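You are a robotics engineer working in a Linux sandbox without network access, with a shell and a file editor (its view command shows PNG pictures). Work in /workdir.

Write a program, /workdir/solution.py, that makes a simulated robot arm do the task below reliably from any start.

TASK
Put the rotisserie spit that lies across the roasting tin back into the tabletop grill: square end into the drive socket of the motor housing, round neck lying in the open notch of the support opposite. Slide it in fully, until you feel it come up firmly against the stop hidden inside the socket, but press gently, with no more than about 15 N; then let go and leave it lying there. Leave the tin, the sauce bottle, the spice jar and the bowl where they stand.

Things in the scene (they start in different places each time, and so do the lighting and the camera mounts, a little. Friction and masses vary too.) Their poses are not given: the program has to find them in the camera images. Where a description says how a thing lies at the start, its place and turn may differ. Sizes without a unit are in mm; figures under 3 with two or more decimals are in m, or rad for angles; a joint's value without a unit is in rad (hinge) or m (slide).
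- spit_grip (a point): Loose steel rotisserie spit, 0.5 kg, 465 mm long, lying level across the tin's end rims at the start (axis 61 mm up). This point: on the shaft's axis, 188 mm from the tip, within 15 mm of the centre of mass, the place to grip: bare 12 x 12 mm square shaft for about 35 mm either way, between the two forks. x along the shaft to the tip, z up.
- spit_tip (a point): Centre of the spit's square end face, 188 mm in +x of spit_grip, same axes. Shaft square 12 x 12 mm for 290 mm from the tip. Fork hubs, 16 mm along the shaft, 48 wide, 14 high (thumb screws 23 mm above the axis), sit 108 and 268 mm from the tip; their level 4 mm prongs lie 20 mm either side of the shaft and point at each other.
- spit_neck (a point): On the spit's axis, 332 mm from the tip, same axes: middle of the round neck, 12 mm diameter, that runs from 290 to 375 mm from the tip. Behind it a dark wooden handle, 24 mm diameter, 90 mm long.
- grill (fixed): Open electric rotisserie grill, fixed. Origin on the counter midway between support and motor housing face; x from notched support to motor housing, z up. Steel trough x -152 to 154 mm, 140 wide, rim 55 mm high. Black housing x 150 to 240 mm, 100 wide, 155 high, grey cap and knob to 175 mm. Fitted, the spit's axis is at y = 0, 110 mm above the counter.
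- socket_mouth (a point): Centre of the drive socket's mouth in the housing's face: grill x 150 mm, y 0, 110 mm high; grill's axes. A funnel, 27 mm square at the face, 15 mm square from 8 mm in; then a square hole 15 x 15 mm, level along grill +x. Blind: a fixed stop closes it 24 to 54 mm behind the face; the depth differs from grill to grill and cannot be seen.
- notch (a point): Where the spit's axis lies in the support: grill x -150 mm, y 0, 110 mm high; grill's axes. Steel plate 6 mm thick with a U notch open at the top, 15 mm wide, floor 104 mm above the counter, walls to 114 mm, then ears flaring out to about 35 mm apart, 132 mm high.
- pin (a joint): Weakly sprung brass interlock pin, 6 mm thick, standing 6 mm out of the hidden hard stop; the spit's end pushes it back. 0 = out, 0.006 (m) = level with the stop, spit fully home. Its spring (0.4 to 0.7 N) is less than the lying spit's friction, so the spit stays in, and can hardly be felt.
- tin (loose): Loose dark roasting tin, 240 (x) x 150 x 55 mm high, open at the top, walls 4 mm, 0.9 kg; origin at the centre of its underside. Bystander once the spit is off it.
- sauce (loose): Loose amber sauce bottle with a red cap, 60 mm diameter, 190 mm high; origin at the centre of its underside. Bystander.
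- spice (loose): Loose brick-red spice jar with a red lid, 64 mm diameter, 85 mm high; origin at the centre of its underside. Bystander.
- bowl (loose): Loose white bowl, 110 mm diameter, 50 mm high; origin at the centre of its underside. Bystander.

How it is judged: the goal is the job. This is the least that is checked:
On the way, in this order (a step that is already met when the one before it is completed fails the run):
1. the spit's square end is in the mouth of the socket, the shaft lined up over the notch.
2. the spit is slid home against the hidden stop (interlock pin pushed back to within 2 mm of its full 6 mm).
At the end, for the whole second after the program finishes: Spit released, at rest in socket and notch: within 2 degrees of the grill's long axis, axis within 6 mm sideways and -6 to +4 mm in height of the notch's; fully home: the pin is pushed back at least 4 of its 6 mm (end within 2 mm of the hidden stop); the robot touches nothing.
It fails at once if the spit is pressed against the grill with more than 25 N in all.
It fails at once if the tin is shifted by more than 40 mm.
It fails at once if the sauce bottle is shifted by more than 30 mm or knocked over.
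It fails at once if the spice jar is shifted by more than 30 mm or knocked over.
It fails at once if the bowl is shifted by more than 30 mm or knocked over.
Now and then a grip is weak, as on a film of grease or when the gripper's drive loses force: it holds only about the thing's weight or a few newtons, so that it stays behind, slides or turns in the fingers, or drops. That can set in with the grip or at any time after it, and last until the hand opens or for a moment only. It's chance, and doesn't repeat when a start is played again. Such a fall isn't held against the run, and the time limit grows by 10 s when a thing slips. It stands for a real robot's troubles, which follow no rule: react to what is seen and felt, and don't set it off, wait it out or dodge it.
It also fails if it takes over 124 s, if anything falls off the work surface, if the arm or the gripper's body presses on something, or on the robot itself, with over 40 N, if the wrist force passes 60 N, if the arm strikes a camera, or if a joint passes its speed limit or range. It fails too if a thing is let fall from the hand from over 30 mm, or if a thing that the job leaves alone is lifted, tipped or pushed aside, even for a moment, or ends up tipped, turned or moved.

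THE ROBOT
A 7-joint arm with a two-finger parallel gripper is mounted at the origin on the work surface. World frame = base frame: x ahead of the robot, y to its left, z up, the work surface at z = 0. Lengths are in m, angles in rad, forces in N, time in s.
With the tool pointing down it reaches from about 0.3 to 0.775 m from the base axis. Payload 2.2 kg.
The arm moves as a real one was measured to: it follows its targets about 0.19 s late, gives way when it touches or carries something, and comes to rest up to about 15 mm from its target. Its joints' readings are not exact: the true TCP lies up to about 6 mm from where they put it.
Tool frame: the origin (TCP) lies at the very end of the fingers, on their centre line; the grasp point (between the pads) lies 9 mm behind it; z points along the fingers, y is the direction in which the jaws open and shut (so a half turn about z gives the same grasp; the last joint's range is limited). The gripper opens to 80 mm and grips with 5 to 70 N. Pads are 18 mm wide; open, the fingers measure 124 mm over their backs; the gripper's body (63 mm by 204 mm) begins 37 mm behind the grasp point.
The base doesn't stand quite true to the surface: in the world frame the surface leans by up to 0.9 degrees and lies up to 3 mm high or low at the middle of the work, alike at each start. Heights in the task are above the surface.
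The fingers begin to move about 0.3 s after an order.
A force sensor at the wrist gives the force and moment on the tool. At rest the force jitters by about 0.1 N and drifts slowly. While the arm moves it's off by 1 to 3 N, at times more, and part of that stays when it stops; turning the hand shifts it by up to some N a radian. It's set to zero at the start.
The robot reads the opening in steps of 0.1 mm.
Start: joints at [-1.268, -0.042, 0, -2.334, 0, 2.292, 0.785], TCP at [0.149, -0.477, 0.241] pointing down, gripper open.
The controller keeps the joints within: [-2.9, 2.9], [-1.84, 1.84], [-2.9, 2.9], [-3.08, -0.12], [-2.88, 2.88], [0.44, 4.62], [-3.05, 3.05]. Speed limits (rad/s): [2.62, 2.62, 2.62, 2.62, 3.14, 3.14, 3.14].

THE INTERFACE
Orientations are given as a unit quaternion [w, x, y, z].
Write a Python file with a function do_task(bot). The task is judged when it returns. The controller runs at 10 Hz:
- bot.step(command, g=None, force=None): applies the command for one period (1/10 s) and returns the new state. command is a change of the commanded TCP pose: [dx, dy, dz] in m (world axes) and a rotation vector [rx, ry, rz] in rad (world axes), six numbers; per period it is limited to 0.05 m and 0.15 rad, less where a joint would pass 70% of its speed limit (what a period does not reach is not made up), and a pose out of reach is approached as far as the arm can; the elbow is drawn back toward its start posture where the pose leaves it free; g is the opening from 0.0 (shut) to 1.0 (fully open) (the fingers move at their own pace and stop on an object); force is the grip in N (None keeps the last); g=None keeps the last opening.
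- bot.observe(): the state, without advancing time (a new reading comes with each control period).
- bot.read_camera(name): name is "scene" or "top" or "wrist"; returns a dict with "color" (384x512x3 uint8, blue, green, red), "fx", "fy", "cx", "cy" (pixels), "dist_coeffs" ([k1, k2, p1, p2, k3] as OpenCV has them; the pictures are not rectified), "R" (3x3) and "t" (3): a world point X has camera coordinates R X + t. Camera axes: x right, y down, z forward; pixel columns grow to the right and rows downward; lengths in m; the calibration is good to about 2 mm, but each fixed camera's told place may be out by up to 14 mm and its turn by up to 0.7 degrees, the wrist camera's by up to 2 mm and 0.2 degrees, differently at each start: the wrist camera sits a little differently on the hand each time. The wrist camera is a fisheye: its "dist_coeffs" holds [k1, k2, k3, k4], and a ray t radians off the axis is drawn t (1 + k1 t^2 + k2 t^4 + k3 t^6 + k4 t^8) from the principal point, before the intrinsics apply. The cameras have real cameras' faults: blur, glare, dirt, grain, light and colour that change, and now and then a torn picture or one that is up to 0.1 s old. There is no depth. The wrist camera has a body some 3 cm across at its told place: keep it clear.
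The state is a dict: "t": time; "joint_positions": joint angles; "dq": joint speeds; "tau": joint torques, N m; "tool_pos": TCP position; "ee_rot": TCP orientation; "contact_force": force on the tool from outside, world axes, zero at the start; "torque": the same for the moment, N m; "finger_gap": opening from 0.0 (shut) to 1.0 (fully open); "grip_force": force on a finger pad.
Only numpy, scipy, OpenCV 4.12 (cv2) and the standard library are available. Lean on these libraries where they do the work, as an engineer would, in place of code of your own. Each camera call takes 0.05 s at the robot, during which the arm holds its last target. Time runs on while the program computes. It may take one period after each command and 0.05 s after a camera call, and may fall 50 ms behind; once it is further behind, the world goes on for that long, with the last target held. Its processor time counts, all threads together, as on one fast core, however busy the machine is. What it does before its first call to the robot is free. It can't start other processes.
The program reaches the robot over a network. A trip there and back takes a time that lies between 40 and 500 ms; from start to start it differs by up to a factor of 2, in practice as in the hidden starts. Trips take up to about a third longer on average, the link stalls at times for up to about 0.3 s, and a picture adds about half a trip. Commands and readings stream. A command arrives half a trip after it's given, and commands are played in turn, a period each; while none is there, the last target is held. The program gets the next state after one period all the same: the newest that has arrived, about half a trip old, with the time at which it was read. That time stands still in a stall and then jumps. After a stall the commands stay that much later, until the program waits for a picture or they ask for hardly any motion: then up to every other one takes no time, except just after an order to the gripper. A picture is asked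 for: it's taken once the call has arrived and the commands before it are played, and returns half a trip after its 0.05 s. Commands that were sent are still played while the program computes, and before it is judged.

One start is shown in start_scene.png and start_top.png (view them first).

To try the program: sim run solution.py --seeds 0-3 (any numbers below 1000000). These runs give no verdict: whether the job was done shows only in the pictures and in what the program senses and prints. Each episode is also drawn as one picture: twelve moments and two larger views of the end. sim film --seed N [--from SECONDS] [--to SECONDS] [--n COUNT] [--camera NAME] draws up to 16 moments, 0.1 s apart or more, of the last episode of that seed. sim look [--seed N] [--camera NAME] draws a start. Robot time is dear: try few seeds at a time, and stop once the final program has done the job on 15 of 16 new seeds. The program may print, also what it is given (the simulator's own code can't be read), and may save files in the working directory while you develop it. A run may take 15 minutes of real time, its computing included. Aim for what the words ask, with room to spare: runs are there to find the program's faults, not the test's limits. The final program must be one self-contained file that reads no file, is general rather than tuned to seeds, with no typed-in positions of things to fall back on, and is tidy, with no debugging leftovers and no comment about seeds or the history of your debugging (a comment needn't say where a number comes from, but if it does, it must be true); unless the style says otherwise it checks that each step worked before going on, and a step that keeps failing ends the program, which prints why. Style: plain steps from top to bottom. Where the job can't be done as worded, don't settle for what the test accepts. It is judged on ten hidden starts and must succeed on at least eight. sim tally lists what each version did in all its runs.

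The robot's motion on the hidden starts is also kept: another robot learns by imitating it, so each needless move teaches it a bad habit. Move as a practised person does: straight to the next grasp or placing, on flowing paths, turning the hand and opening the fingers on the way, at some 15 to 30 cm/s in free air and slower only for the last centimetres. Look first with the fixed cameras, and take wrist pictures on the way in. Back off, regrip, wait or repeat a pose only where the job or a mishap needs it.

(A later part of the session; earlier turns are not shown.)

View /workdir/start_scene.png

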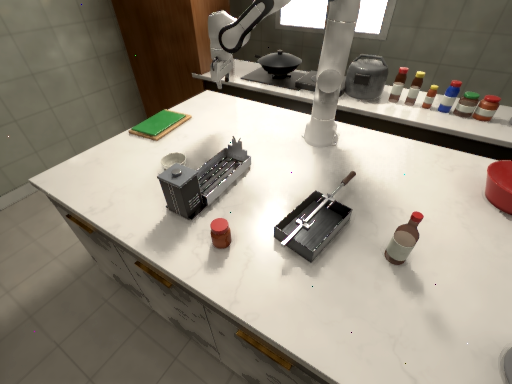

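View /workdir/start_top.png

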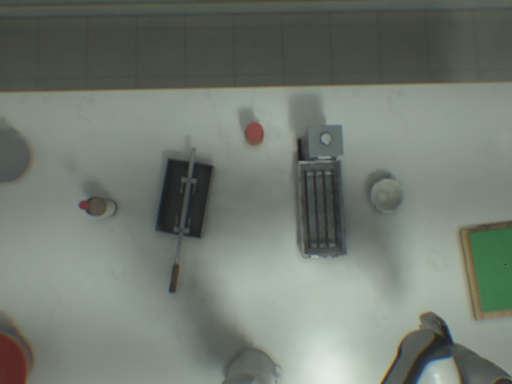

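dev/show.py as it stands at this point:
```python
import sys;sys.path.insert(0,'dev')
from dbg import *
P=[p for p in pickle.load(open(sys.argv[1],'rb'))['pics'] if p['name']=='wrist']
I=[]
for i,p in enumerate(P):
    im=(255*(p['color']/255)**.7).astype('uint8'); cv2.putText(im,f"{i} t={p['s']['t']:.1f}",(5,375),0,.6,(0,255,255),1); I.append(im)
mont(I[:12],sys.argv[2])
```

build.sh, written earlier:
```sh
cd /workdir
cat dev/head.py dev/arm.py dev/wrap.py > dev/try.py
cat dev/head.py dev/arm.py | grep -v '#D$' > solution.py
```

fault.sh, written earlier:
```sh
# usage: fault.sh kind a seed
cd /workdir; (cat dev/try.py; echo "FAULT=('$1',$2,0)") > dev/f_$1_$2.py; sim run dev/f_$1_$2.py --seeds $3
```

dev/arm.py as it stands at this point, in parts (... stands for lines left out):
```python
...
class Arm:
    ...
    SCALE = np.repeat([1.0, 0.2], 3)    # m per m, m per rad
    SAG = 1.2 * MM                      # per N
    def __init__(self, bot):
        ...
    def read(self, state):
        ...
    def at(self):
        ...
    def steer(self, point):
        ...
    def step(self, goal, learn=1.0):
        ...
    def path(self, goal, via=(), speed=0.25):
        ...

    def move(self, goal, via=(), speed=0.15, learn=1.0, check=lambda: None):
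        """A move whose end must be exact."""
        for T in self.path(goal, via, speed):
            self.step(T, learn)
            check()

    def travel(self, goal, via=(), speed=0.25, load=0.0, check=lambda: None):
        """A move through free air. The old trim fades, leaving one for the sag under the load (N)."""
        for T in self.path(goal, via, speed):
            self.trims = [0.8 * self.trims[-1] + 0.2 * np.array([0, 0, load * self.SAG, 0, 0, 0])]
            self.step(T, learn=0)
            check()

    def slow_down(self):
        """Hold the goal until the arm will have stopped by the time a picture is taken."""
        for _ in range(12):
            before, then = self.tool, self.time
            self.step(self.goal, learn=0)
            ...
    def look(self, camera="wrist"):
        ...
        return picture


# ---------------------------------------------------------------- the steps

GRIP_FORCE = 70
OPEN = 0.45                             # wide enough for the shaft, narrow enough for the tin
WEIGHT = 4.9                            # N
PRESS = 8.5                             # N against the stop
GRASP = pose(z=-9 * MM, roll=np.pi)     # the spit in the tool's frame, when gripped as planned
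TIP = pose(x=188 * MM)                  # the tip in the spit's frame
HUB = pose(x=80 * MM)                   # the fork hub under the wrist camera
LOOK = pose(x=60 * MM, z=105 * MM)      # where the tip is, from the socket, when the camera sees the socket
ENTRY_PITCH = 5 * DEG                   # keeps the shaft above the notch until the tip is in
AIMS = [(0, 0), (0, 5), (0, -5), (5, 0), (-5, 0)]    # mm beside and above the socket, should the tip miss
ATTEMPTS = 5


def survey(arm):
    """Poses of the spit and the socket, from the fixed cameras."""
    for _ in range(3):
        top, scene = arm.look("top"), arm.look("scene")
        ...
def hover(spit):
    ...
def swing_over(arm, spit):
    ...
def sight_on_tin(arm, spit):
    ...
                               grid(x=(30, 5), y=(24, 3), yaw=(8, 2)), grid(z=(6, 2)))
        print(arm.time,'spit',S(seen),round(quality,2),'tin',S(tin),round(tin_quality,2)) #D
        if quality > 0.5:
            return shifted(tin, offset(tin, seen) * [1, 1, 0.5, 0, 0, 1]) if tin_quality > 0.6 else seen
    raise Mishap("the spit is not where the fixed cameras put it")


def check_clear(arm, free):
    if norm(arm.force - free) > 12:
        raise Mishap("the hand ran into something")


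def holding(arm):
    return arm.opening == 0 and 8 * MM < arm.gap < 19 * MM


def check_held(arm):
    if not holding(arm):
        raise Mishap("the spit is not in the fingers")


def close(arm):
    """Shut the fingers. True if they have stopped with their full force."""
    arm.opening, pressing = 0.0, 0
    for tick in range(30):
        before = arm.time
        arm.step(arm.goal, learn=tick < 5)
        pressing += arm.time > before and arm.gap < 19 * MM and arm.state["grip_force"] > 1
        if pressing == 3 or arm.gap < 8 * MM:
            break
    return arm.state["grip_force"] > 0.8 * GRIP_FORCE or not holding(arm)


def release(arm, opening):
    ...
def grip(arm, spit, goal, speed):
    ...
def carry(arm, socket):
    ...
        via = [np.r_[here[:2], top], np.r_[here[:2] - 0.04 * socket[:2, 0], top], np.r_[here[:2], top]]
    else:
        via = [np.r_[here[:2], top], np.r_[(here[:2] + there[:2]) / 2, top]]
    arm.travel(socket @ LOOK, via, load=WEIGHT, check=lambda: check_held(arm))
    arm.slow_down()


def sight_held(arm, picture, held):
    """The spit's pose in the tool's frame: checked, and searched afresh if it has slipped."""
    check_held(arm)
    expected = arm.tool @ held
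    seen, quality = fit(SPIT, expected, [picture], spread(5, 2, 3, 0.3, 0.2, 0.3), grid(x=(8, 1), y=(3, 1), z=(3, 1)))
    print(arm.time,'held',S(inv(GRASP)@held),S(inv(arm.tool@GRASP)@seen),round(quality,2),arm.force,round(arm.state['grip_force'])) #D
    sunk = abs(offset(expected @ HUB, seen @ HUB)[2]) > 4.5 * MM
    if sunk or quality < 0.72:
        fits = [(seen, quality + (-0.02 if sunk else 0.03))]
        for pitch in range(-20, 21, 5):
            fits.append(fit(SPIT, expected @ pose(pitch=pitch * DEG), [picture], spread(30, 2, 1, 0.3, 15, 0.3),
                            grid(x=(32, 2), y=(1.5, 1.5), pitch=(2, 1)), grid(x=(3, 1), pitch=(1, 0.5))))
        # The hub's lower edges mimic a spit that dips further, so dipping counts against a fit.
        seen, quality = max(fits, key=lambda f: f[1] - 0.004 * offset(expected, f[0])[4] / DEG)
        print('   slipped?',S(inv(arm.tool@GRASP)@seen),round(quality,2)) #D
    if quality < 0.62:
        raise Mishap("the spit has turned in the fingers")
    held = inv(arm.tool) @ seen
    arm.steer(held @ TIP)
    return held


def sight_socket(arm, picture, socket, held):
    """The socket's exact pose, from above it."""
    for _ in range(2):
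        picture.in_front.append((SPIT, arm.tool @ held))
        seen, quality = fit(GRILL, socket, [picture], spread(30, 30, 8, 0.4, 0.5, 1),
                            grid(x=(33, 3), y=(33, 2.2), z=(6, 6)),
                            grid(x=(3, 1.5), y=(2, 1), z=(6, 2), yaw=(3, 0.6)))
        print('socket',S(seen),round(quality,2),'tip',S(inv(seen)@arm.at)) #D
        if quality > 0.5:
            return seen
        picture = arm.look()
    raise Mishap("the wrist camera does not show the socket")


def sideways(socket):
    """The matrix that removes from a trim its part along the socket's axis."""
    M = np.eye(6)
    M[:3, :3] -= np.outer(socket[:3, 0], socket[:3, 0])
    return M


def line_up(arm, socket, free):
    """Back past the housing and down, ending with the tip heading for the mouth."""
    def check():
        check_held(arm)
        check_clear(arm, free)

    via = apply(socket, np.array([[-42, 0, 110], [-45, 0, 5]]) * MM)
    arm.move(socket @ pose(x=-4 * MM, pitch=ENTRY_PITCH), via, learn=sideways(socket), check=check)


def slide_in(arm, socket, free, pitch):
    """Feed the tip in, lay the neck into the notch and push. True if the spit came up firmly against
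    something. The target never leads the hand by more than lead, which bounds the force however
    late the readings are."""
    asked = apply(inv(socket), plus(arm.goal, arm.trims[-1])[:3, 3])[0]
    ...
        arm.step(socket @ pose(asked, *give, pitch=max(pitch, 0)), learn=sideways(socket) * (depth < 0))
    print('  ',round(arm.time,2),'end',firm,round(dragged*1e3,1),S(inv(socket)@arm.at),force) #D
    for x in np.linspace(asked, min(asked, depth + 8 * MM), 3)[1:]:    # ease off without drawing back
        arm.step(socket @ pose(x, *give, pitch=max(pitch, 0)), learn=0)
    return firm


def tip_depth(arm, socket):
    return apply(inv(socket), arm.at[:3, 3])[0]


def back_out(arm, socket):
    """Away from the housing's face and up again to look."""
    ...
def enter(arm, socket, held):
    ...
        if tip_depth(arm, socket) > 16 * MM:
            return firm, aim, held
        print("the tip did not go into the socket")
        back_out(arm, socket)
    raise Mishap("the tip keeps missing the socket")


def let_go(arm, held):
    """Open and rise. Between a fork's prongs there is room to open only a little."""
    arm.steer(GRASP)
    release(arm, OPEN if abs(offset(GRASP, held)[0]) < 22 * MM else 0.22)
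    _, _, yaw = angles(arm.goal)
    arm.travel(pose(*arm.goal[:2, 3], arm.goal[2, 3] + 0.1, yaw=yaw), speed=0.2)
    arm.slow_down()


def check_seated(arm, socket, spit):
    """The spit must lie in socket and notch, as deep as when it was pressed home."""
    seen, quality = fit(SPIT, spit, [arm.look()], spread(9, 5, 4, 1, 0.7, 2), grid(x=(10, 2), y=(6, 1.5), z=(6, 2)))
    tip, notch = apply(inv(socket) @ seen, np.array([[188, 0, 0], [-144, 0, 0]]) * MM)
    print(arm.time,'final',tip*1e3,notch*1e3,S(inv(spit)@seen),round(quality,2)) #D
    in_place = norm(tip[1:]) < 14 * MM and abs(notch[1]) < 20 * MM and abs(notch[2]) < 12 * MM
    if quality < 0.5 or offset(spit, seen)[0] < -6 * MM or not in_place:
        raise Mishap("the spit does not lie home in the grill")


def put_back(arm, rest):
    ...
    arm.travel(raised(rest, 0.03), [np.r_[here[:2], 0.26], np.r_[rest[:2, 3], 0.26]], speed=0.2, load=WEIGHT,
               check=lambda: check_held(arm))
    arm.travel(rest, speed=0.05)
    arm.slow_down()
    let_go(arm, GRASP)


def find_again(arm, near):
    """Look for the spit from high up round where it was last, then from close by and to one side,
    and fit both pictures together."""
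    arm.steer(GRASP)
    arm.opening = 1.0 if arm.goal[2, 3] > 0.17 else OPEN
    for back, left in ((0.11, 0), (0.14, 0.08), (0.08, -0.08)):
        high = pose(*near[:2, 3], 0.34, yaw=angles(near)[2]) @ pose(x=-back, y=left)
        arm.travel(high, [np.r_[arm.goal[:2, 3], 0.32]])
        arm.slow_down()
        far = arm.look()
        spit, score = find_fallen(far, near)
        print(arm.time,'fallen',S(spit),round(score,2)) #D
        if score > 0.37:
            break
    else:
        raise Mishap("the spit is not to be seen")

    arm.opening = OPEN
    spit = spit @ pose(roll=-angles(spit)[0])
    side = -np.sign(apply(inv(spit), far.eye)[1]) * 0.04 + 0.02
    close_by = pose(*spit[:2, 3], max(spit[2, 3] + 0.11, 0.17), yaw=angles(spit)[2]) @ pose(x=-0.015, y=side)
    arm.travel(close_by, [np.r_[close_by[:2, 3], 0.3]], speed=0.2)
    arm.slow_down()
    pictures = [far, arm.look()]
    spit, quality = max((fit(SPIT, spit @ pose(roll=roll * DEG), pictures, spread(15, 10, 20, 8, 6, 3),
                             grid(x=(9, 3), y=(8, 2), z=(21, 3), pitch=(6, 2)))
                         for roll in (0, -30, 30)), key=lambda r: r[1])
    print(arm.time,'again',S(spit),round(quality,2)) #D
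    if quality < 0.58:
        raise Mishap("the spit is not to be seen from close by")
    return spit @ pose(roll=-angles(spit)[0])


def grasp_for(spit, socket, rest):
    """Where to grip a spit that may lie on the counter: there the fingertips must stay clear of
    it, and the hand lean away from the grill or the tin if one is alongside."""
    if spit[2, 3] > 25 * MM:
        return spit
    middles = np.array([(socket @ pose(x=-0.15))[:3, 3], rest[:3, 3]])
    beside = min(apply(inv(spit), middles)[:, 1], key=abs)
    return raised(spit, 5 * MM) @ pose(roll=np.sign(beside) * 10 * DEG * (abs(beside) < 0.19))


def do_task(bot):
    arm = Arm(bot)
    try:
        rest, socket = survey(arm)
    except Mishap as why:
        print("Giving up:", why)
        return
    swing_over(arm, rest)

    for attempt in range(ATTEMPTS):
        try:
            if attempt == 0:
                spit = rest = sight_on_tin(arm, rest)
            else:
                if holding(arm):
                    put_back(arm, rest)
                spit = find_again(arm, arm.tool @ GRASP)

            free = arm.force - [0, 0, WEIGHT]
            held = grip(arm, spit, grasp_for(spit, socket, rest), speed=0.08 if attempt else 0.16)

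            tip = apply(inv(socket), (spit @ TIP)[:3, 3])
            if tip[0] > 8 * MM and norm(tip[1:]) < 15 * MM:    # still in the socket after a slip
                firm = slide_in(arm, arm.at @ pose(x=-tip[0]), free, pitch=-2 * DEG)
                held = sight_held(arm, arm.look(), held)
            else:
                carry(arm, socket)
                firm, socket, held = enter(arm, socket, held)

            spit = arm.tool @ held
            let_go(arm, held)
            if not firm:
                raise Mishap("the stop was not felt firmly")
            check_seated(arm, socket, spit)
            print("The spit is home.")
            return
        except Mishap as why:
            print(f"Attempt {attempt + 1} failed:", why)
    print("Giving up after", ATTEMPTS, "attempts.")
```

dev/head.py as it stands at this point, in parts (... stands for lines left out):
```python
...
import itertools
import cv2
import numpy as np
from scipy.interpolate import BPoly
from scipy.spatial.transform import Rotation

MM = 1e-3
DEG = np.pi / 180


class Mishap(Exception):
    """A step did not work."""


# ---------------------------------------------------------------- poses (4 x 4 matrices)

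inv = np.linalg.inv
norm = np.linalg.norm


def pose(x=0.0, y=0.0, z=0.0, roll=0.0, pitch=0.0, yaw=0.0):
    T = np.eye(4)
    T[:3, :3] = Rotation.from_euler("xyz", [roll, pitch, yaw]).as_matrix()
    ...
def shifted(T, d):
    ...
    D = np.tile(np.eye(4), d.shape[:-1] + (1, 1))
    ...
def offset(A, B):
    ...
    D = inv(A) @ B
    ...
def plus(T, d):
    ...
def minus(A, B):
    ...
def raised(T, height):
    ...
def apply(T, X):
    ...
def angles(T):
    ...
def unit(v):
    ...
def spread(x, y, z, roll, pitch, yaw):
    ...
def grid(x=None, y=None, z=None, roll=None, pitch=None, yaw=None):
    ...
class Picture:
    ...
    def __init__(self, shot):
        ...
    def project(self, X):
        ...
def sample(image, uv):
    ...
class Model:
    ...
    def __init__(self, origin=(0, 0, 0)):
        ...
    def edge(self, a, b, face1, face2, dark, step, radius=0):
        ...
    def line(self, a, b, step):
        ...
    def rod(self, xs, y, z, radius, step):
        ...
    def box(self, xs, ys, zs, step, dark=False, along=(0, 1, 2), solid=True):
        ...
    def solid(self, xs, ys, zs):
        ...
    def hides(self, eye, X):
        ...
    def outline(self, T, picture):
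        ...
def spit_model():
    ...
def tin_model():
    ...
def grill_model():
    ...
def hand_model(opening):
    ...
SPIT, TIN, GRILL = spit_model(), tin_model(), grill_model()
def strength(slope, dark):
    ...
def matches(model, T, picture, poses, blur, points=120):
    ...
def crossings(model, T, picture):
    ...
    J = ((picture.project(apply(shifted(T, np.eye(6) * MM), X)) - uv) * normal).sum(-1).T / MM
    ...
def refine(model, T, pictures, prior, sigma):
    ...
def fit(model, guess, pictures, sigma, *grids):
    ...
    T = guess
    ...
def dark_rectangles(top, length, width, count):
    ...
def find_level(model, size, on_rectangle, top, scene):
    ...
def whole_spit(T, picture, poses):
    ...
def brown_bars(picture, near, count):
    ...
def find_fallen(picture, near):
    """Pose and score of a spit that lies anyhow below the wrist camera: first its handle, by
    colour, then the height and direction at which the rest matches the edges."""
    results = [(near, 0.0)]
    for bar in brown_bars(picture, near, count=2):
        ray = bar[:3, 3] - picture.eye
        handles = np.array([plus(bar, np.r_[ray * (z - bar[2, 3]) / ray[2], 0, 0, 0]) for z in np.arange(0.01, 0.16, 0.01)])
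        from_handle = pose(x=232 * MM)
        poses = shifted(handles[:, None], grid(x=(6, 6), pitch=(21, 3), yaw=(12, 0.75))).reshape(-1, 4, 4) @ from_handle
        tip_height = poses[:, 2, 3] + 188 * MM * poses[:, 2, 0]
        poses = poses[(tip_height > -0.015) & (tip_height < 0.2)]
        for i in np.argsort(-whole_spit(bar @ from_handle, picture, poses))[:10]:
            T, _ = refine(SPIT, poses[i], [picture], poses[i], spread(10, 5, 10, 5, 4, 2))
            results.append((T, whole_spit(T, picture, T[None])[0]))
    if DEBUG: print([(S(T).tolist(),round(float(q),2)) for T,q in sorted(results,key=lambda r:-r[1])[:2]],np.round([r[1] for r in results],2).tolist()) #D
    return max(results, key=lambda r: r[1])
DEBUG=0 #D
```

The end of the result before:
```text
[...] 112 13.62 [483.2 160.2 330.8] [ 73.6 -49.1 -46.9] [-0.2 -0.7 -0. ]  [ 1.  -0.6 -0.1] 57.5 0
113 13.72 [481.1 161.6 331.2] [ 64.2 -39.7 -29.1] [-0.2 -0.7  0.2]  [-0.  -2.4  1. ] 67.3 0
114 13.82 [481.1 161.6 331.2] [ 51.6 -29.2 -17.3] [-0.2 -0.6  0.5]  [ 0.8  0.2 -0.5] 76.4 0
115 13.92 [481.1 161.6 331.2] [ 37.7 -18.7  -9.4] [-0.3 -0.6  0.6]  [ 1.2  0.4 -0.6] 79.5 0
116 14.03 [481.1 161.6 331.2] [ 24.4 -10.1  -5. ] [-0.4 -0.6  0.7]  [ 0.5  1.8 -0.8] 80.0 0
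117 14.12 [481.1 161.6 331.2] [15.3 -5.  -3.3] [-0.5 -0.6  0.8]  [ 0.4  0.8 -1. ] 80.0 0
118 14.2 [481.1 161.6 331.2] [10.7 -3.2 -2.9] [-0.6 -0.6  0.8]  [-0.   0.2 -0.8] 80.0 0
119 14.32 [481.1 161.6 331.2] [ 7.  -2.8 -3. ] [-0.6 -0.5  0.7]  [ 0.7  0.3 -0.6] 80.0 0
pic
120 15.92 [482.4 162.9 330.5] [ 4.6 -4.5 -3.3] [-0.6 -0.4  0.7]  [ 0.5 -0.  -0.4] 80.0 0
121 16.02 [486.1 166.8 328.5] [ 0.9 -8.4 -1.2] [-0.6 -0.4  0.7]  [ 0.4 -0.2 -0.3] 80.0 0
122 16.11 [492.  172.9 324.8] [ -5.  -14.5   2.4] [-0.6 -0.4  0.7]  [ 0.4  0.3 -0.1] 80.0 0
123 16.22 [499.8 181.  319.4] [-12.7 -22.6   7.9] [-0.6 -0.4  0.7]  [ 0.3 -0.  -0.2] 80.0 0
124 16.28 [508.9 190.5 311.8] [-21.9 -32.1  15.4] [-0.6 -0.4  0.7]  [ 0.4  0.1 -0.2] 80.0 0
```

```bash
cd /workdir && python3 - <<'E'
s=open('dev/arm.py').read()
s=s.replace('''    def travel(self, goal, via=(), speed=0.25, load=0.0, check=lambda: None):
        """A move through free air. The old trim fades, leaving one for the sag under the load (N)."""
        for T in self.path(goal, via, speed):
            self.trims = [0.8 * self.trims[-1] + 0.2 * np.array([0, 0, load * self.SAG, 0, 0, 0])]
            self.step(T, learn=0)
            check()
''','''    def travel(self, goal, via=(), speed=0.25, load=0.0, check=lambda: None):
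        """A move through free air. The old trim fades, leaving one for the sag under the load (N)."""
        for T in self.path(goal, via, speed):
            self.trims = [0.8 * self.trims[-1] + 0.2 * np.array([0, 0, load * self.SAG, 0, 0, 0])]
            self.step(T, learn=0)
            check()
''')
a=s.index("def close(arm):"); b=s.index("def sight_held")
s=s[:a]+'''def weak(arm):
    return holding(arm) and arm.state["grip_force"] < 0.7 * GRIP_FORCE


def release(arm, opening):
    arm.opening = opening
    for _ in range(30):
        arm.step(arm.goal, learn=0)
        if arm.gap > 15 * MM:
            return
    raise Mishap("the fingers do not open")


def close(arm):
    """Shut the fingers on the shaft, and once more if they do not come up to their force."""
    for _ in range(3):
        arm.opening, pressing = 0.0, 0
        for tick in range(30):
            before = arm.time
            arm.step(arm.goal, learn=tick < 5)
            pressing += arm.time > before and arm.gap < 19 * MM and arm.state["grip_force"] > 1
            if pressing == 3 or arm.gap < 8 * MM:
                break
        if not weak(arm):
            break
        print("The grip is weak; gripping again.")
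        release(arm, AJAR)
    check_held(arm)


def grip(arm, spit, goal, speed):
    """Go down to goal and close on the shaft. Returns the spit's pose in the tool's frame."""
    free = arm.force
    arm.move(goal, [raised(goal, 0.1)[:3, 3], raised(goal, 0.05)[:3, 3]], speed, check=lambda: check_clear(arm, free))
    for _ in range(25):
        if (np.abs(offset(goal, arm.at)[:3]) < np.array([9, 6, 10]) * MM).all():
            break
        arm.step(goal)
        check_clear(arm, free)
    close(arm)
    print(arm.time,'grip',S(inv(spit)@arm.at),round(arm.gap*1e3,1),round(arm.state['grip_force']),arm.force) #D
    held = shifted(GRASP, offset(arm.at, spit) * [1, 0, 1, 0, 1, 0])
    arm.steer(held @ TIP)
    return held


def carry(arm, socket):
    """Up and across, to where the wrist camera sees the socket. If the grip fails as the spit is
    only just rising, it is set down and gripped again."""
    start, trims = arm.goal, arm.trims
    here, there = start[:3, 3], (socket @ LOOK)[:3, 3]
    top = there[2] + 0.02
    if abs(apply(inv(socket), here)[1]) < 0.15:    # close to the housing: rise clear of it first
        via = [np.r_[here[:2], top], np.r_[here[:2] - 0.04 * socket[:2, 0], top], np.r_[here[:2], top]]
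    else:
        via = [np.r_[here[:2], top], np.r_[(here[:2] + there[:2]) / 2, top]]

    def check():
        check_held(arm)
        if weak(arm) and norm(arm.goal[:3, 3] - here) < 0.07:
            raise WeakGrip("the grip keeps failing")

    for tries_left in (2, 1, 0):
        try:
            arm.travel(socket @ LOOK, via, load=WEIGHT, check=check)
            break
        except WeakGrip:
            if not tries_left:
                raise
            print("The grip has weakened; setting the spit down and gripping again.")
            arm.trims = trims
            arm.move(start, learn=0)
            arm.slow_down()
            release(arm, AJAR)
            close(arm)
    arm.slow_down()


'''+s[b:]
s=s.replace("WEIGHT = 4.9 ","AJAR = 0.23                             # frees the shaft, even between a fork's prongs\nWEIGHT = 4.9 ")
s=s.replace('''    """Open and rise. Between a fork's prongs there is room to open only a little."""''','''    """Open and rise."""''').replace("< 22 * MM else 0.22)","< 22 * MM else AJAR)")
open('dev/arm.py','w').write(s)
s=open('dev/head.py').read()
s=s.replace('''    """A step did not work."""
''','''    """A step did not work."""


class WeakGrip(Mishap):
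    """The fingers have lost their force."""
''')
s=s.replace("DEBUG=0 #D\n","DEBUG=0 #D\n\n\n")
open('dev/head.py','w').write(s)
E
sh dev/build.sh; (sh dev/fault.sh weak 13 16; sh dev/fault.sh drop 29 17;  sh dev/fault.sh weak 85 18) | grep -v '^    *[0-9]*\.[0-9]* -\?[0-9]'
```

```text
seed 16: ran (29.69 s, 0.96 s of it while the program computed)
  peaks (forces smoothed over 0.04 s; joint_speed as a share of its limit): {'wrist_N': 9.67, 'joint_speed': 0.19}
  printed:
    data/r_1799218073012106232.pkl
    survey [511.9 287.4  61.    0.   -0.   21.9] 0.84 [ 705.3 -293.5  110.     0.     0.    -4.8] 0.72
    6.8 spit [518.5 292.3  67.7   0.2  -0.3  22.9] 0.83 tin [533.  307.3  65.4  -0.1  -0.9  24.1] 0.83
    9.7167 grip [ 1.9 -0.4  3.1 -0.2  0.2 -0. ] 11.4 70 [-1.4 -0.5  4. ]
    The grip has weakened; setting the spit down and gripping again.
    17.4333 held [-1.9  0.  -3.2 -0.  -0.2 -0. ] [-4.5  1.9 -1.4  0.1 -0.2 -0.1] 0.85 [ 0.4  0.4 -5.7] 70
    socket [ 714.5 -297.9  109.7   -0.2   -0.6   -4.7] 0.65 tip [43.7  5.4 98.3  0.   0.7 -0.5]
       24.32 end True 0.4 [42.2 -0.6 -1.5 -0.8  0.5  0.8] [-7.9  1.   3.6]
    25.125 held [-4.5  1.9 -1.4  0.1 -0.2 -0.1] [-4.4  3.5 -5.8  0.1 -0.2  0. ] 0.78 [-5.2  2.7 -0.5] 70
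    28.1667 final [43.3 -1.  -2.6] [-288.6   -8.    -0.6] [ 1.1 -3.1  2.8  0.7 -0.5  0.3] 0.77
    The spit is home.
seed 16 drawn, picture: /workdir/pics/film_29_16.png
1 run
seed 17: ran (95.95 s, 6.78 s of it while the program computed)
  peaks (forces smoothed over 0.04 s; joint_speed as a share of its limit): {'wrist_N': 53.14, 'joint_speed': 0.27}
  printed:
    data/r_1799218096113277677.pkl
    survey [ 517.9 -218.5   61.    -0.     0.     3.6] 0.84 [686.3 262.9 110.    0.   -0.   -3. ] 0.75
    4.8417 spit [ 530.7 -230.9   61.7    0.    -0.1    3.8] 0.82 tin [ 555.2 -223.9   58.3    0.1   -0.9    5.6] 0.84
    8.075 grip [ 1.4 -1.7  2.3 -0.5  0.4  0.1] 11.4 70 [-1.6  0.6  3.7]
    Attempt 1 failed: the spit is not in the fingers
    13.4583 fallen [699.6 159.8  70.    9.3  15.    1.2] 0.36
    16.1833 fallen [541.1  80.4  21.9  -5.2  -1.9 -10.1] 0.41
    19.6917 again [539.1  75.3  18.9   4.5  -3.3 -11. ] 0.71
    Attempt 2 failed: the spit is not in the fingers
    27.0333 fallen [542.1  78.1  18.5  -1.   -1.  -10.7] 0.38
    30.5833 again [541.1  78.2  18.2  -2.   -2.  -10.5] 0.73
    35.0917 grip [-0.3 -0.4  6.4 10.1  0.1 -0.2] 10.1 70 [-0.6 -0.7  0.4]
    38.2417 held [ 0.3  0.  -6.4 -0.  -0.1 -0. ] [ -2.   -2.6 -11.    0.   -0.    0.1] 0.72 [-0.3 -0.  -4.8] 69
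       slipped? [-2.5  1.1 -6.3 -0.1 11.1 -0.1] 0.78
    socket [702.9 257.6 102.1   0.1   1.   -3.1] 0.58 tip [30.6  1.5 70.3  0.1 10.3  0.3]
       45.4 end True 0.7 [47.3 -0.5 20.3 -0.4 -0.6  0. ] [-8.  0.  3.]
    46.2083 held [-2.5  1.1 -6.3 -0.1 11.1 -0.1] [ -3.7   2.9 -16.8  -0.1  11.1   0.2] 0.77 [-5.  -0.6 -1. ] 70
       slipped? [-2.3  2.6 -6.2 -0.  16.8  0.4] 0.78
    49.3667 final [47.   0.8  1.2] [-283.4   -5.9   33. ] [ 0.5 -4.2  0.8 -0.5  0.1  0.6] 0.71
    Attempt 3 failed: the spit does not lie home in the grill
    51.7333 fallen [565.  265.3 114.2  -3.5  -0.3  -2.8] 0.57
    55.1083 again [564.2 264.7 116.8  -2.2  -0.8  -2.8] 0.83
    59.4 grip [ 0.5 -1.6 -0.2 -0.2  0.   0. ] 11.4 70 [-2.3 -0.5  3.5]
    61.1917 held [-0.5  0.   0.2 -0.  -0.   0. ] [-0.7  1.2 -0.1  0.1 -0.   0.3] 0.67 [  0.5   1.8 -36.5] 70
       slipped? [-2.   1.8  0.2  0.   7.6  0.6] 0.77
    socket [700.9 265.  101.8   0.3   0.3  -2.6] 0.6 tip [45.2 -8.5  7.8 -2.3 10.4  0.1]
    Attempt 4 failed: the hand ran into something
    72.0333 fallen [ 526.5 -228.9   63.4    0.3   -1.1    3. ] 0.59
    75.6167 again [ 526.7 -228.    60.5   -2.2   -0.2    3.1] 0.85
    79.8167 grip [ 1.4 -0.9  4.3 -0.1  0.1 -0. ] 11.4 70 [-0.4  0.5  1.4]
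    83.8 held [-1.4  0.  -4.3 -0.  -0.1 -0. ] [-3.3  1.1 -4.2  0.1 -0.1 -0. ] 0.83 [-0.3 -0.1 -4.8] 70
    socket [705.1 257.5 113.5   0.4  -0.7  -2.9] 0.72 tip [54.  -2.9 85.7 -0.2  1.8  0. ]
       90.76 end True 1.1 [46.2 -0.   0.8  0.6  0.5  0.1] [-8.7 -3.2  5.1]
    91.525 held [-3.3  1.1 -4.2  0.1 -0.1 -0. ] [-3.4  2.6 -5.5  0.2 -0.1 -0.1] 0.77 [-7.  -2.6  1.6] 70
    94.4917 final [46.2  1.3  0.7] [-285.8   -0.2    4.1] [ 0.3 -0.8  1.5  0.1 -0.2  0.3] 0.81
    The spit is home.
seed 17 drawn, picture: /workdir/pics/film_30_17.png
1 run
seed 18: ran (27.68 s, 1.0 s of it while the program computed)
  peaks (forces smoothed over 0.04 s; joint_speed as a share of its limit): {'wrist_N': 9.41, 'joint_speed': 0.19}
  printed:
    data/r_1799218185999383416.pkl
    survey [569.4 191.8  61.    0.   -0.  -13.3] 0.85 [ 713.3 -258.1  110.     0.    -0.    -9.9] 0.73
    7.2333 spit [567.8 186.5  65.7   0.1  -0.2 -12.2] 0.8 tin [593.8 184.4  63.8   0.6  -0.5 -14.3] 0.85
    10.45 grip [ 2.7  1.2  3.  -0.   0.2 -0.1] 11.4 70 [-1.8 -1.5  4.4]
    14.5083 held [-2.7  0.  -3.   0.  -0.2 -0. ] [-2.5  0.7 -1.1 -0.1 -0.2  0. ] 0.83 [ 0.1 -0.8 -4.9] 70
    socket [ 715.1 -273.1  109.9   -0.    -1.    -9.3] 0.78 tip [ 52.1  13.4 100.2  -0.8   1.   -1. ]
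       21.82 end True 4.3 [46.   1.3  2.2 -0.5  0.2  0.8] [-7.5  1.7  4.3]
    22.7583 held [-2.5  0.7 -1.1 -0.1 -0.2  0. ] [-3.7  1.5 -5.4 -0.  -0.1 -0.4] 0.8 [-5.6  2.4  1. ] 5
    26.1583 final [45.6 -2.1 -2. ] [-286.3   -2.     4.4] [ 0.8 -1.6  3.3  0.2  0.4 -0.3] 0.85
    The spit is home.
seed 18 drawn, picture: /workdir/pics/film_31_18.png
1 run
```

```bash
cd /workdir && mkdir -p data/v5 && mv data/r_* data/v5/ && python3 dev/show.py data/v5/r_1799218096113277677.pkl m.png
```

View /workdir/m.png

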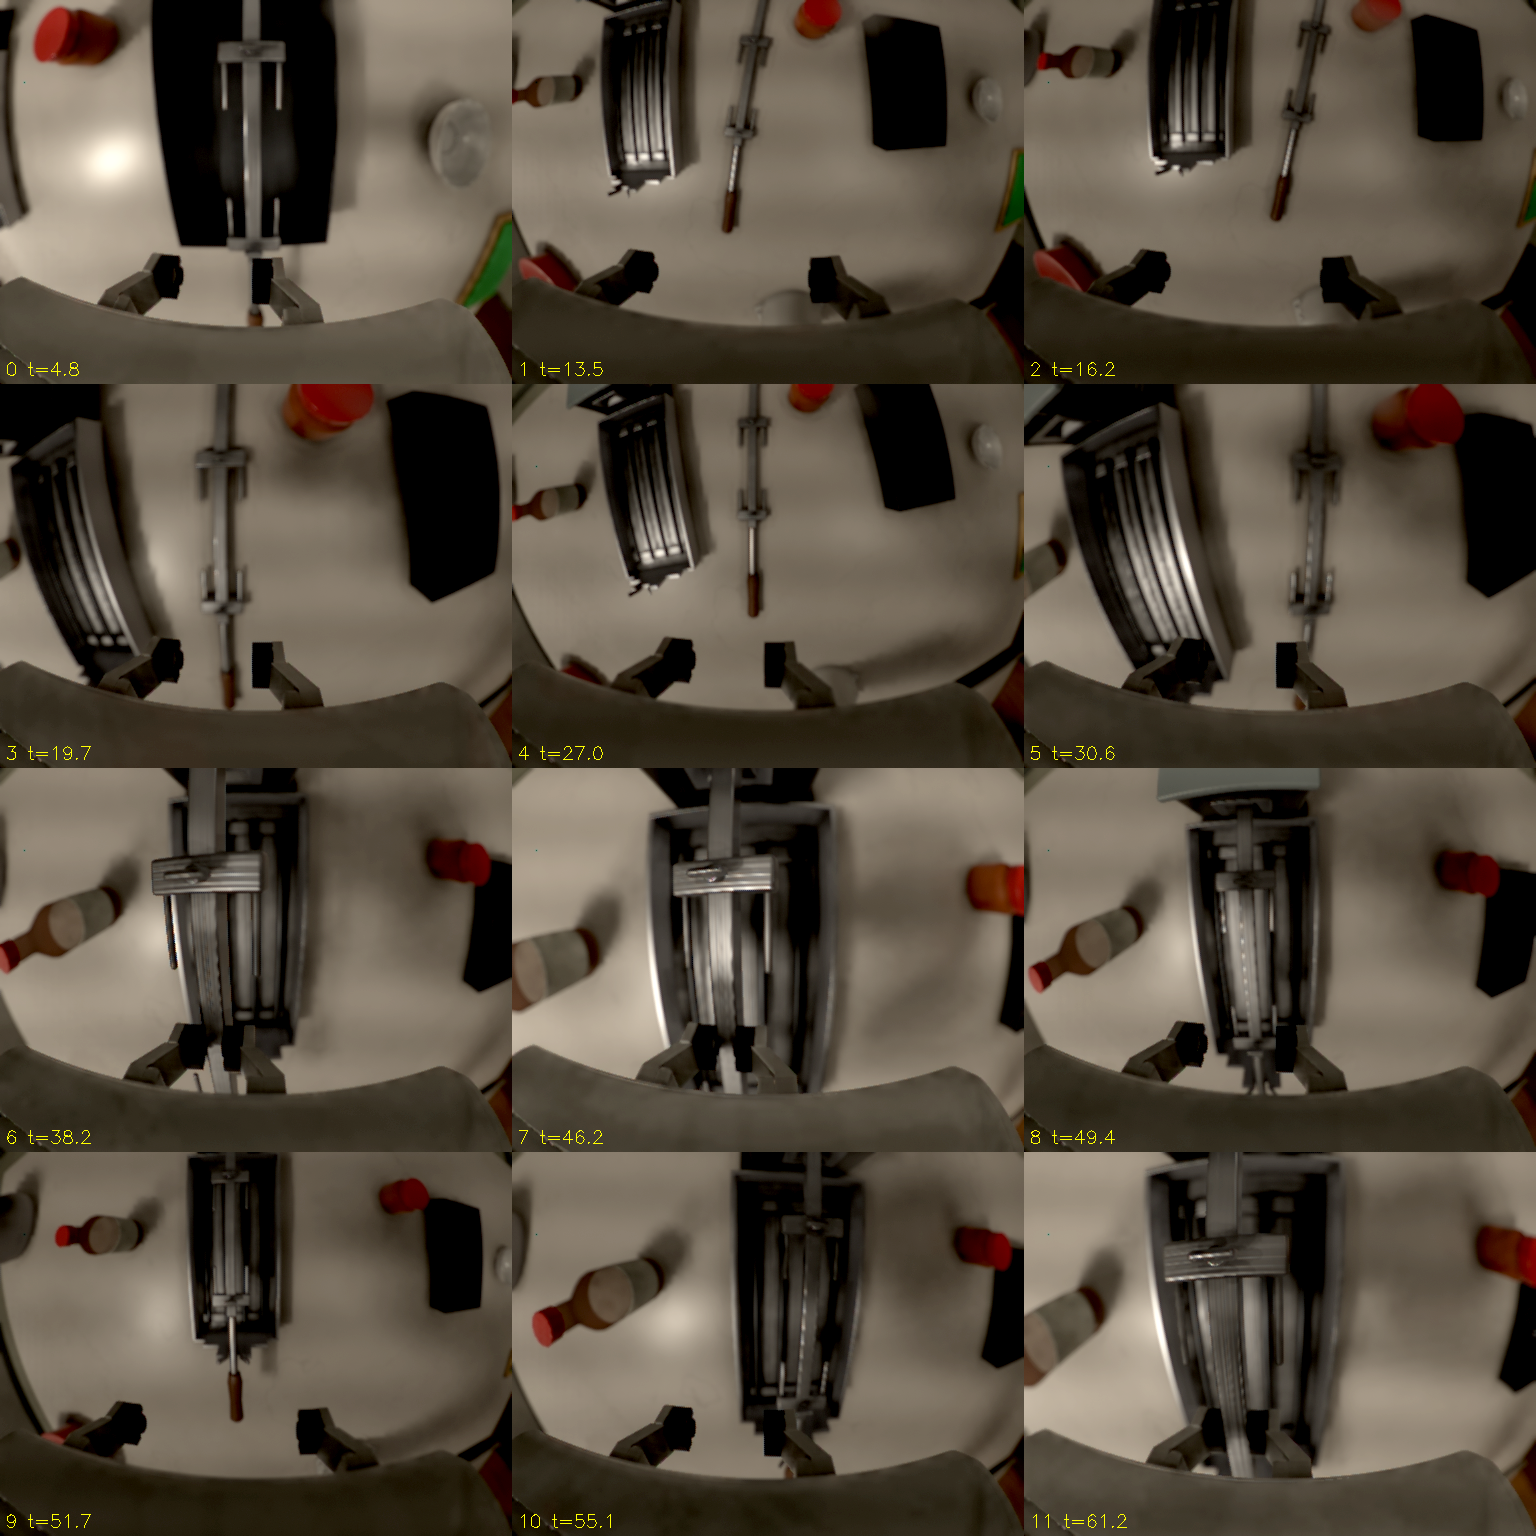

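```bash
cd /workdir && python3 - <<'E'
s=open('dev/arm.py').read()
def R(a,b):
    global s
    assert s.count(a)==1,(s.count(a),a)
    s=s.replace(a,b)
# carry force guard
R('''def carry(arm, socket):''','''def carry(arm, socket, free):''')
R('''    def check():
        check_held(arm)
        if weak(arm) and''','''    def check():
        check_carried(arm, free)
        if weak(arm) and''')
R('''def weak(arm):''','''def check_carried(arm, free):
    check_held(arm)
    check_clear(arm, free, limit=15)


def weak(arm):''')
R('''def check_clear(arm, free):
    if norm(arm.force - free) > 12:''','''def check_clear(arm, free, limit=12):
    if norm(arm.force - free) > limit:''')
R('''    def check():
        check_held(arm)
        check_clear(arm, free)

    via = apply(socket, np.array([[-42, 0, 110], [-45, 0, 5]]) * MM)
    arm.move(socket @ pose(x=-4 * MM, pitch=ENTRY_PITCH), via, learn=sideways(socket), check=check)
''','''    via = apply(socket, np.array([[-42, 0, 110], [-45, 0, 5]]) * MM)
    arm.move(socket @ pose(x=-4 * MM, pitch=ENTRY_PITCH), via, learn=sideways(socket),
             check=lambda: check_carried(arm, free))
''')
R('''    check_clear(arm, free, limit=15)''','''    check_clear(arm, free)''')
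R('''def check_clear(arm, free, limit=12):
    if norm(arm.force - free) > limit:''','''def check_clear(arm, free):
    if norm(arm.force - free) > 12:''')
# socket re-look
a=s.index("def sight_socket"); b=s.index("def sideways")
s=s[:a]+'''def sight_socket(arm, picture, socket, held):
    """The socket's exact pose, from above it. A poor view is taken again from further over the housing."""
    for good_enough in (0.61, 0.5):
        picture.in_front.append((SPIT, arm.tool @ held))
        seen, quality = fit(GRILL, socket, [picture], spread(30, 30, 8, 0.4, 0.5, 1),
                            grid(x=(33, 3), y=(33, 2.2), z=(6, 6)),
                            grid(x=(3, 1.5), y=(2, 1), z=(6, 2), yaw=(3, 0.6)))
        print('socket',S(seen),round(quality,2),'tip',S(inv(seen)@arm.at)) #D
        if quality > good_enough:
            return seen
        arm.travel(socket @ pose(x=15 * MM) @ LOOK, load=WEIGHT)
        arm.slow_down()
        picture = arm.look()
    raise Mishap("the wrist camera does not show the socket")


'''+s[b:]
a=s.index("def tip_depth"); b=s.index("def let_go")
s=s[:a]+'''def push_home(arm, socket, held, free, pitch):
    """Slide in and look how the spit sits now; if it has tilted in the fingers, lay it down and push again.
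    Returns whether the stop was felt, and held."""
    for _ in range(2):
        firm = slide_in(arm, socket, free, pitch)
        held = sight_held(arm, arm.look(), held)
        pitch = offset(socket, arm.at)[4]
        if pitch < 3 * DEG or not in_socket(arm.at, socket, INSIDE):
            break
    return firm, held


def in_socket(tip, socket, depth):
    x, *aside = offset(socket, tip)[:3]
    return x > depth and norm(aside) < 25 * MM


def back_out(arm, socket, free):
    """Away from the housing's face and up again to look."""
    arm.move(socket @ pose(x=-15 * MM, pitch=ENTRY_PITCH), speed=0.05, learn=0)
    via = apply(socket, np.array([[-42, 0, 15], [-42, 0, 110]]) * MM)
    arm.travel(socket @ LOOK, via, speed=0.14, load=WEIGHT, check=lambda: check_carried(arm, free))
    arm.slow_down()


def enter(arm, socket, held):
    """From above the housing into the socket. Returns whether the stop was felt, and socket and held as last seen."""
    for y, z in AIMS:
        picture, free = arm.look(), arm.force
        held = sight_held(arm, picture, held)
        socket = sight_socket(arm, picture, socket, held)
        aim = socket @ pose(y=y * MM, z=z * MM)
        line_up(arm, aim, free)
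        firm, held = push_home(arm, aim, held, free, ENTRY_PITCH)
        if offset(socket, arm.at)[0] > INSIDE:
            return firm, aim, held
        print("The tip has missed the socket; backing out.")
        back_out(arm, socket, free)
    raise Mishap("the tip keeps missing the socket")


'''+s[b:]
R("if pitch < 3 * DEG or not in_socket(arm.at, socket, INSIDE):","if pitch < 3 * DEG or offset(socket, arm.at)[0] < INSIDE:")
R('''def in_socket(tip, socket, depth):
    x, *aside = offset(socket, tip)[:3]
    return x > depth and norm(aside) < 25 * MM


''','')
R("ATTEMPTS = 5","INSIDE = 16 * MM                        # a tip this far past the face can only be in the socket\nATTEMPTS = 5")
a=s.index("def check_seated"); b=s.index("def find_again")
s=s[:a]+'''def check_seated(arm, socket, depth):
    """The spit must lie in socket and notch, as deep as when it was pressed home."""
    home = socket @ pose(x=depth) @ inv(TIP)
    seen, quality = fit(SPIT, home, [arm.look()], spread(9, 8, 6, 1, 0.7, 2),
                        grid(x=(10, 2), y=(9, 1.5), z=(9, 3), yaw=(2, 1)), grid(x=(1, 1), z=(4, 1)))
    x, y, z, _, pitch, yaw = offset(home, seen)
    print(arm.time,'final',round(depth*1e3,1),S(inv(home)@seen),round(quality,2)) #D
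    if quality < 0.55 or x < -6 * MM or max(abs(y), abs(z)) > 14 * MM or max(abs(pitch), abs(yaw)) > 3.5 * DEG:
        raise Mishap("the spit does not lie home in the grill")


def put_back(arm, rest, socket, free):
    """Lay a spit that sits badly in the fingers back on the tin, whose rims level it."""
    if norm(offset(socket @ pose(x=20 * MM), arm.at)[:3]) < 55 * MM:
        back_out(arm, socket, free)
    arm.steer(GRASP)
    here = arm.goal[:3, 3]
    arm.travel(raised(rest, 0.03), [np.r_[here[:2], 0.26], np.r_[rest[:2, 3], 0.26]], speed=0.2, load=WEIGHT,
               check=lambda: check_held(arm))
    arm.travel(rest, speed=0.05)
    arm.slow_down()
    let_go(arm, GRASP)


'''+s[b:]
R("def find_again(arm, near):","def find_again(arm, near, counter):")
R('''        raise Mishap("the spit is not to be seen from close by")
''','''        raise Mishap("the spit is not to be seen from close by")
    if spit[2, 3] < counter + 24 * MM:    # lying on the counter, on a hub and the handle
        lying = pose(*spit[:2, 3], counter + 8.5 * MM, pitch=1 * DEG, yaw=angles(spit)[2])
        spit, _ = fit(SPIT, lying, pictures[1:], spread(10, 10, 0.3, 0.1, 0.1, 2), grid(x=(8, 1), y=(6, 1)))
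        print(arm.time,'lying',S(spit),round(_,2)) #D
''')
a=s.index("def grasp_for")
s=s[:a]+'''def grasp_for(spit, socket, rest):
    """Where to grip: on the counter, the hand leans away from the grill or the tin if one is alongside."""
    middles = np.array([(socket @ pose(x=-0.15))[:3, 3], rest[:3, 3]])
    beside = min(apply(inv(spit), middles)[:, 1], key=abs)
    if spit[2, 3] > rest[2, 3] - 45 * MM or abs(beside) > 0.19:
        return spit
    return raised(spit, 3 * MM) @ pose(roll=np.sign(beside) * 10 * DEG)


def do_task(bot):
    arm = Arm(bot)
    try:
        rough, socket = survey(arm)
        swing_over(arm, rough)
        spit = rest = sight_on_tin(arm, rough)
    except Mishap as why:
        print("Giving up:", why)
        return
    socket[:2, 3] += (rest - rough)[:2, 3]    # the fixed cameras are out by about as much at the grill
    free = arm.force - [0, 0, WEIGHT]         # the force with the spit in the air

    for attempt in range(ATTEMPTS):
        try:
            if attempt > 0:
                if holding(arm):
                    put_back(arm, rest, socket, free)
                spit = find_again(arm, arm.tool @ GRASP, counter=rest[2, 3] - 61 * MM)
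                free = arm.force - [0, 0, WEIGHT]

            held = grip(arm, spit, grasp_for(spit, socket, rest), speed=0.08 if attempt else 0.16)

            depth, *aside = offset(socket, spit @ TIP)[:3]
            if depth > 0 and norm(aside) < 25 * MM:    # still in the socket after a slip
                socket = arm.at @ pose(x=-depth)
                firm, held = push_home(arm, socket, held, free, pitch=-2 * DEG)
            else:
                carry(arm, socket, free)
                firm, socket, held = enter(arm, socket, held)

            depth = offset(socket, arm.at)[0]
            let_go(arm, held)
            if not firm or depth < INSIDE:
                raise Mishap("the stop was not felt firmly")
            check_seated(arm, socket, depth)
            print("The spit is home.")
            return
        except Mishap as why:
            print(f"Attempt {attempt + 1} failed:", why)
    print("Giving up after", ATTEMPTS, "attempts.")
'''
open('dev/arm.py','w').write(s)
E
sh dev/build.sh; python3 - <<'E'
import pickle,glob,numpy as np
np.set_printoptions(precision=1,suppress=True)
for f in sorted(glob.glob('/workdir/data/v[345]/r_*')):
    d=pickle.load(open(f,'rb'));L=d['log'];P=d['pics']
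    f0=P[2]['s']['contact_force']-[0,0,4.9]
    i0=next(i for i,l in enumerate(L) if l[3]['grip_force']>60)+2
    F=np.array([l[3]['contact_force']-f0 for l in L[i0:P[3]['i']]])
    print(f[-10:],np.linalg.norm(F,axis=1).max().round(1),np.linalg.norm(F,axis=1)[:12])
E
```

```text
191823.pkl 10.1 [ 9.6  9.6  9.9  9.9 10.1 10.1 10.1  8.8  5.7  1.1  2.7  2.4]
311405.pkl 10.0 [ 9.5  9.6  9.6  9.6 10.   9.8  9.3  5.8  1.2  0.7  1.3  2.3]
769020.pkl 10.2 [10.  10.2  9.9  9.6  9.5  9.2  9.5  6.3  1.3  1.8  1.5  2.7]
437229.pkl 9.1 [9.1 8.9 8.6 8.5 8.7 8.6 8.8 8.5 5.1 1.  0.6 1.6]
907192.pkl 8.5 [6.7 6.8 6.9 6.8 6.7 6.7 6.7 5.6 4.9 5.2 5.1 5.1]
943428.pkl 10.7 [10.2 10.7 10.4 10.5 10.2  9.1  5.6  0.8  2.4  2.2  2.9  2.9]
720255.pkl 9.7 [9.2 9.6 9.7 9.6 9.6 9.5 8.6 4.2 1.  0.8 0.8 2.9]
413775.pkl 7.3 [7.1 7.  7.  7.3 7.2 7.  7.2 7.2 7.3 5.3 1.1 1. ]
106232.pkl 13.0 [ 9.5  9.6 10.  10.   8.8  9.4  6.6  1.8  1.9  1.9  1.   0.8]
277677.pkl 8.9 [8.6 8.5 8.7 8.8 8.8 8.9 8.5 6.2 0.8 1.6 3.4 2.4]
383416.pkl 9.7 [9.3 9.4 9.3 9.5 9.7 9.5 6.5 1.5 1.3 1.  2.6 1.3]
```

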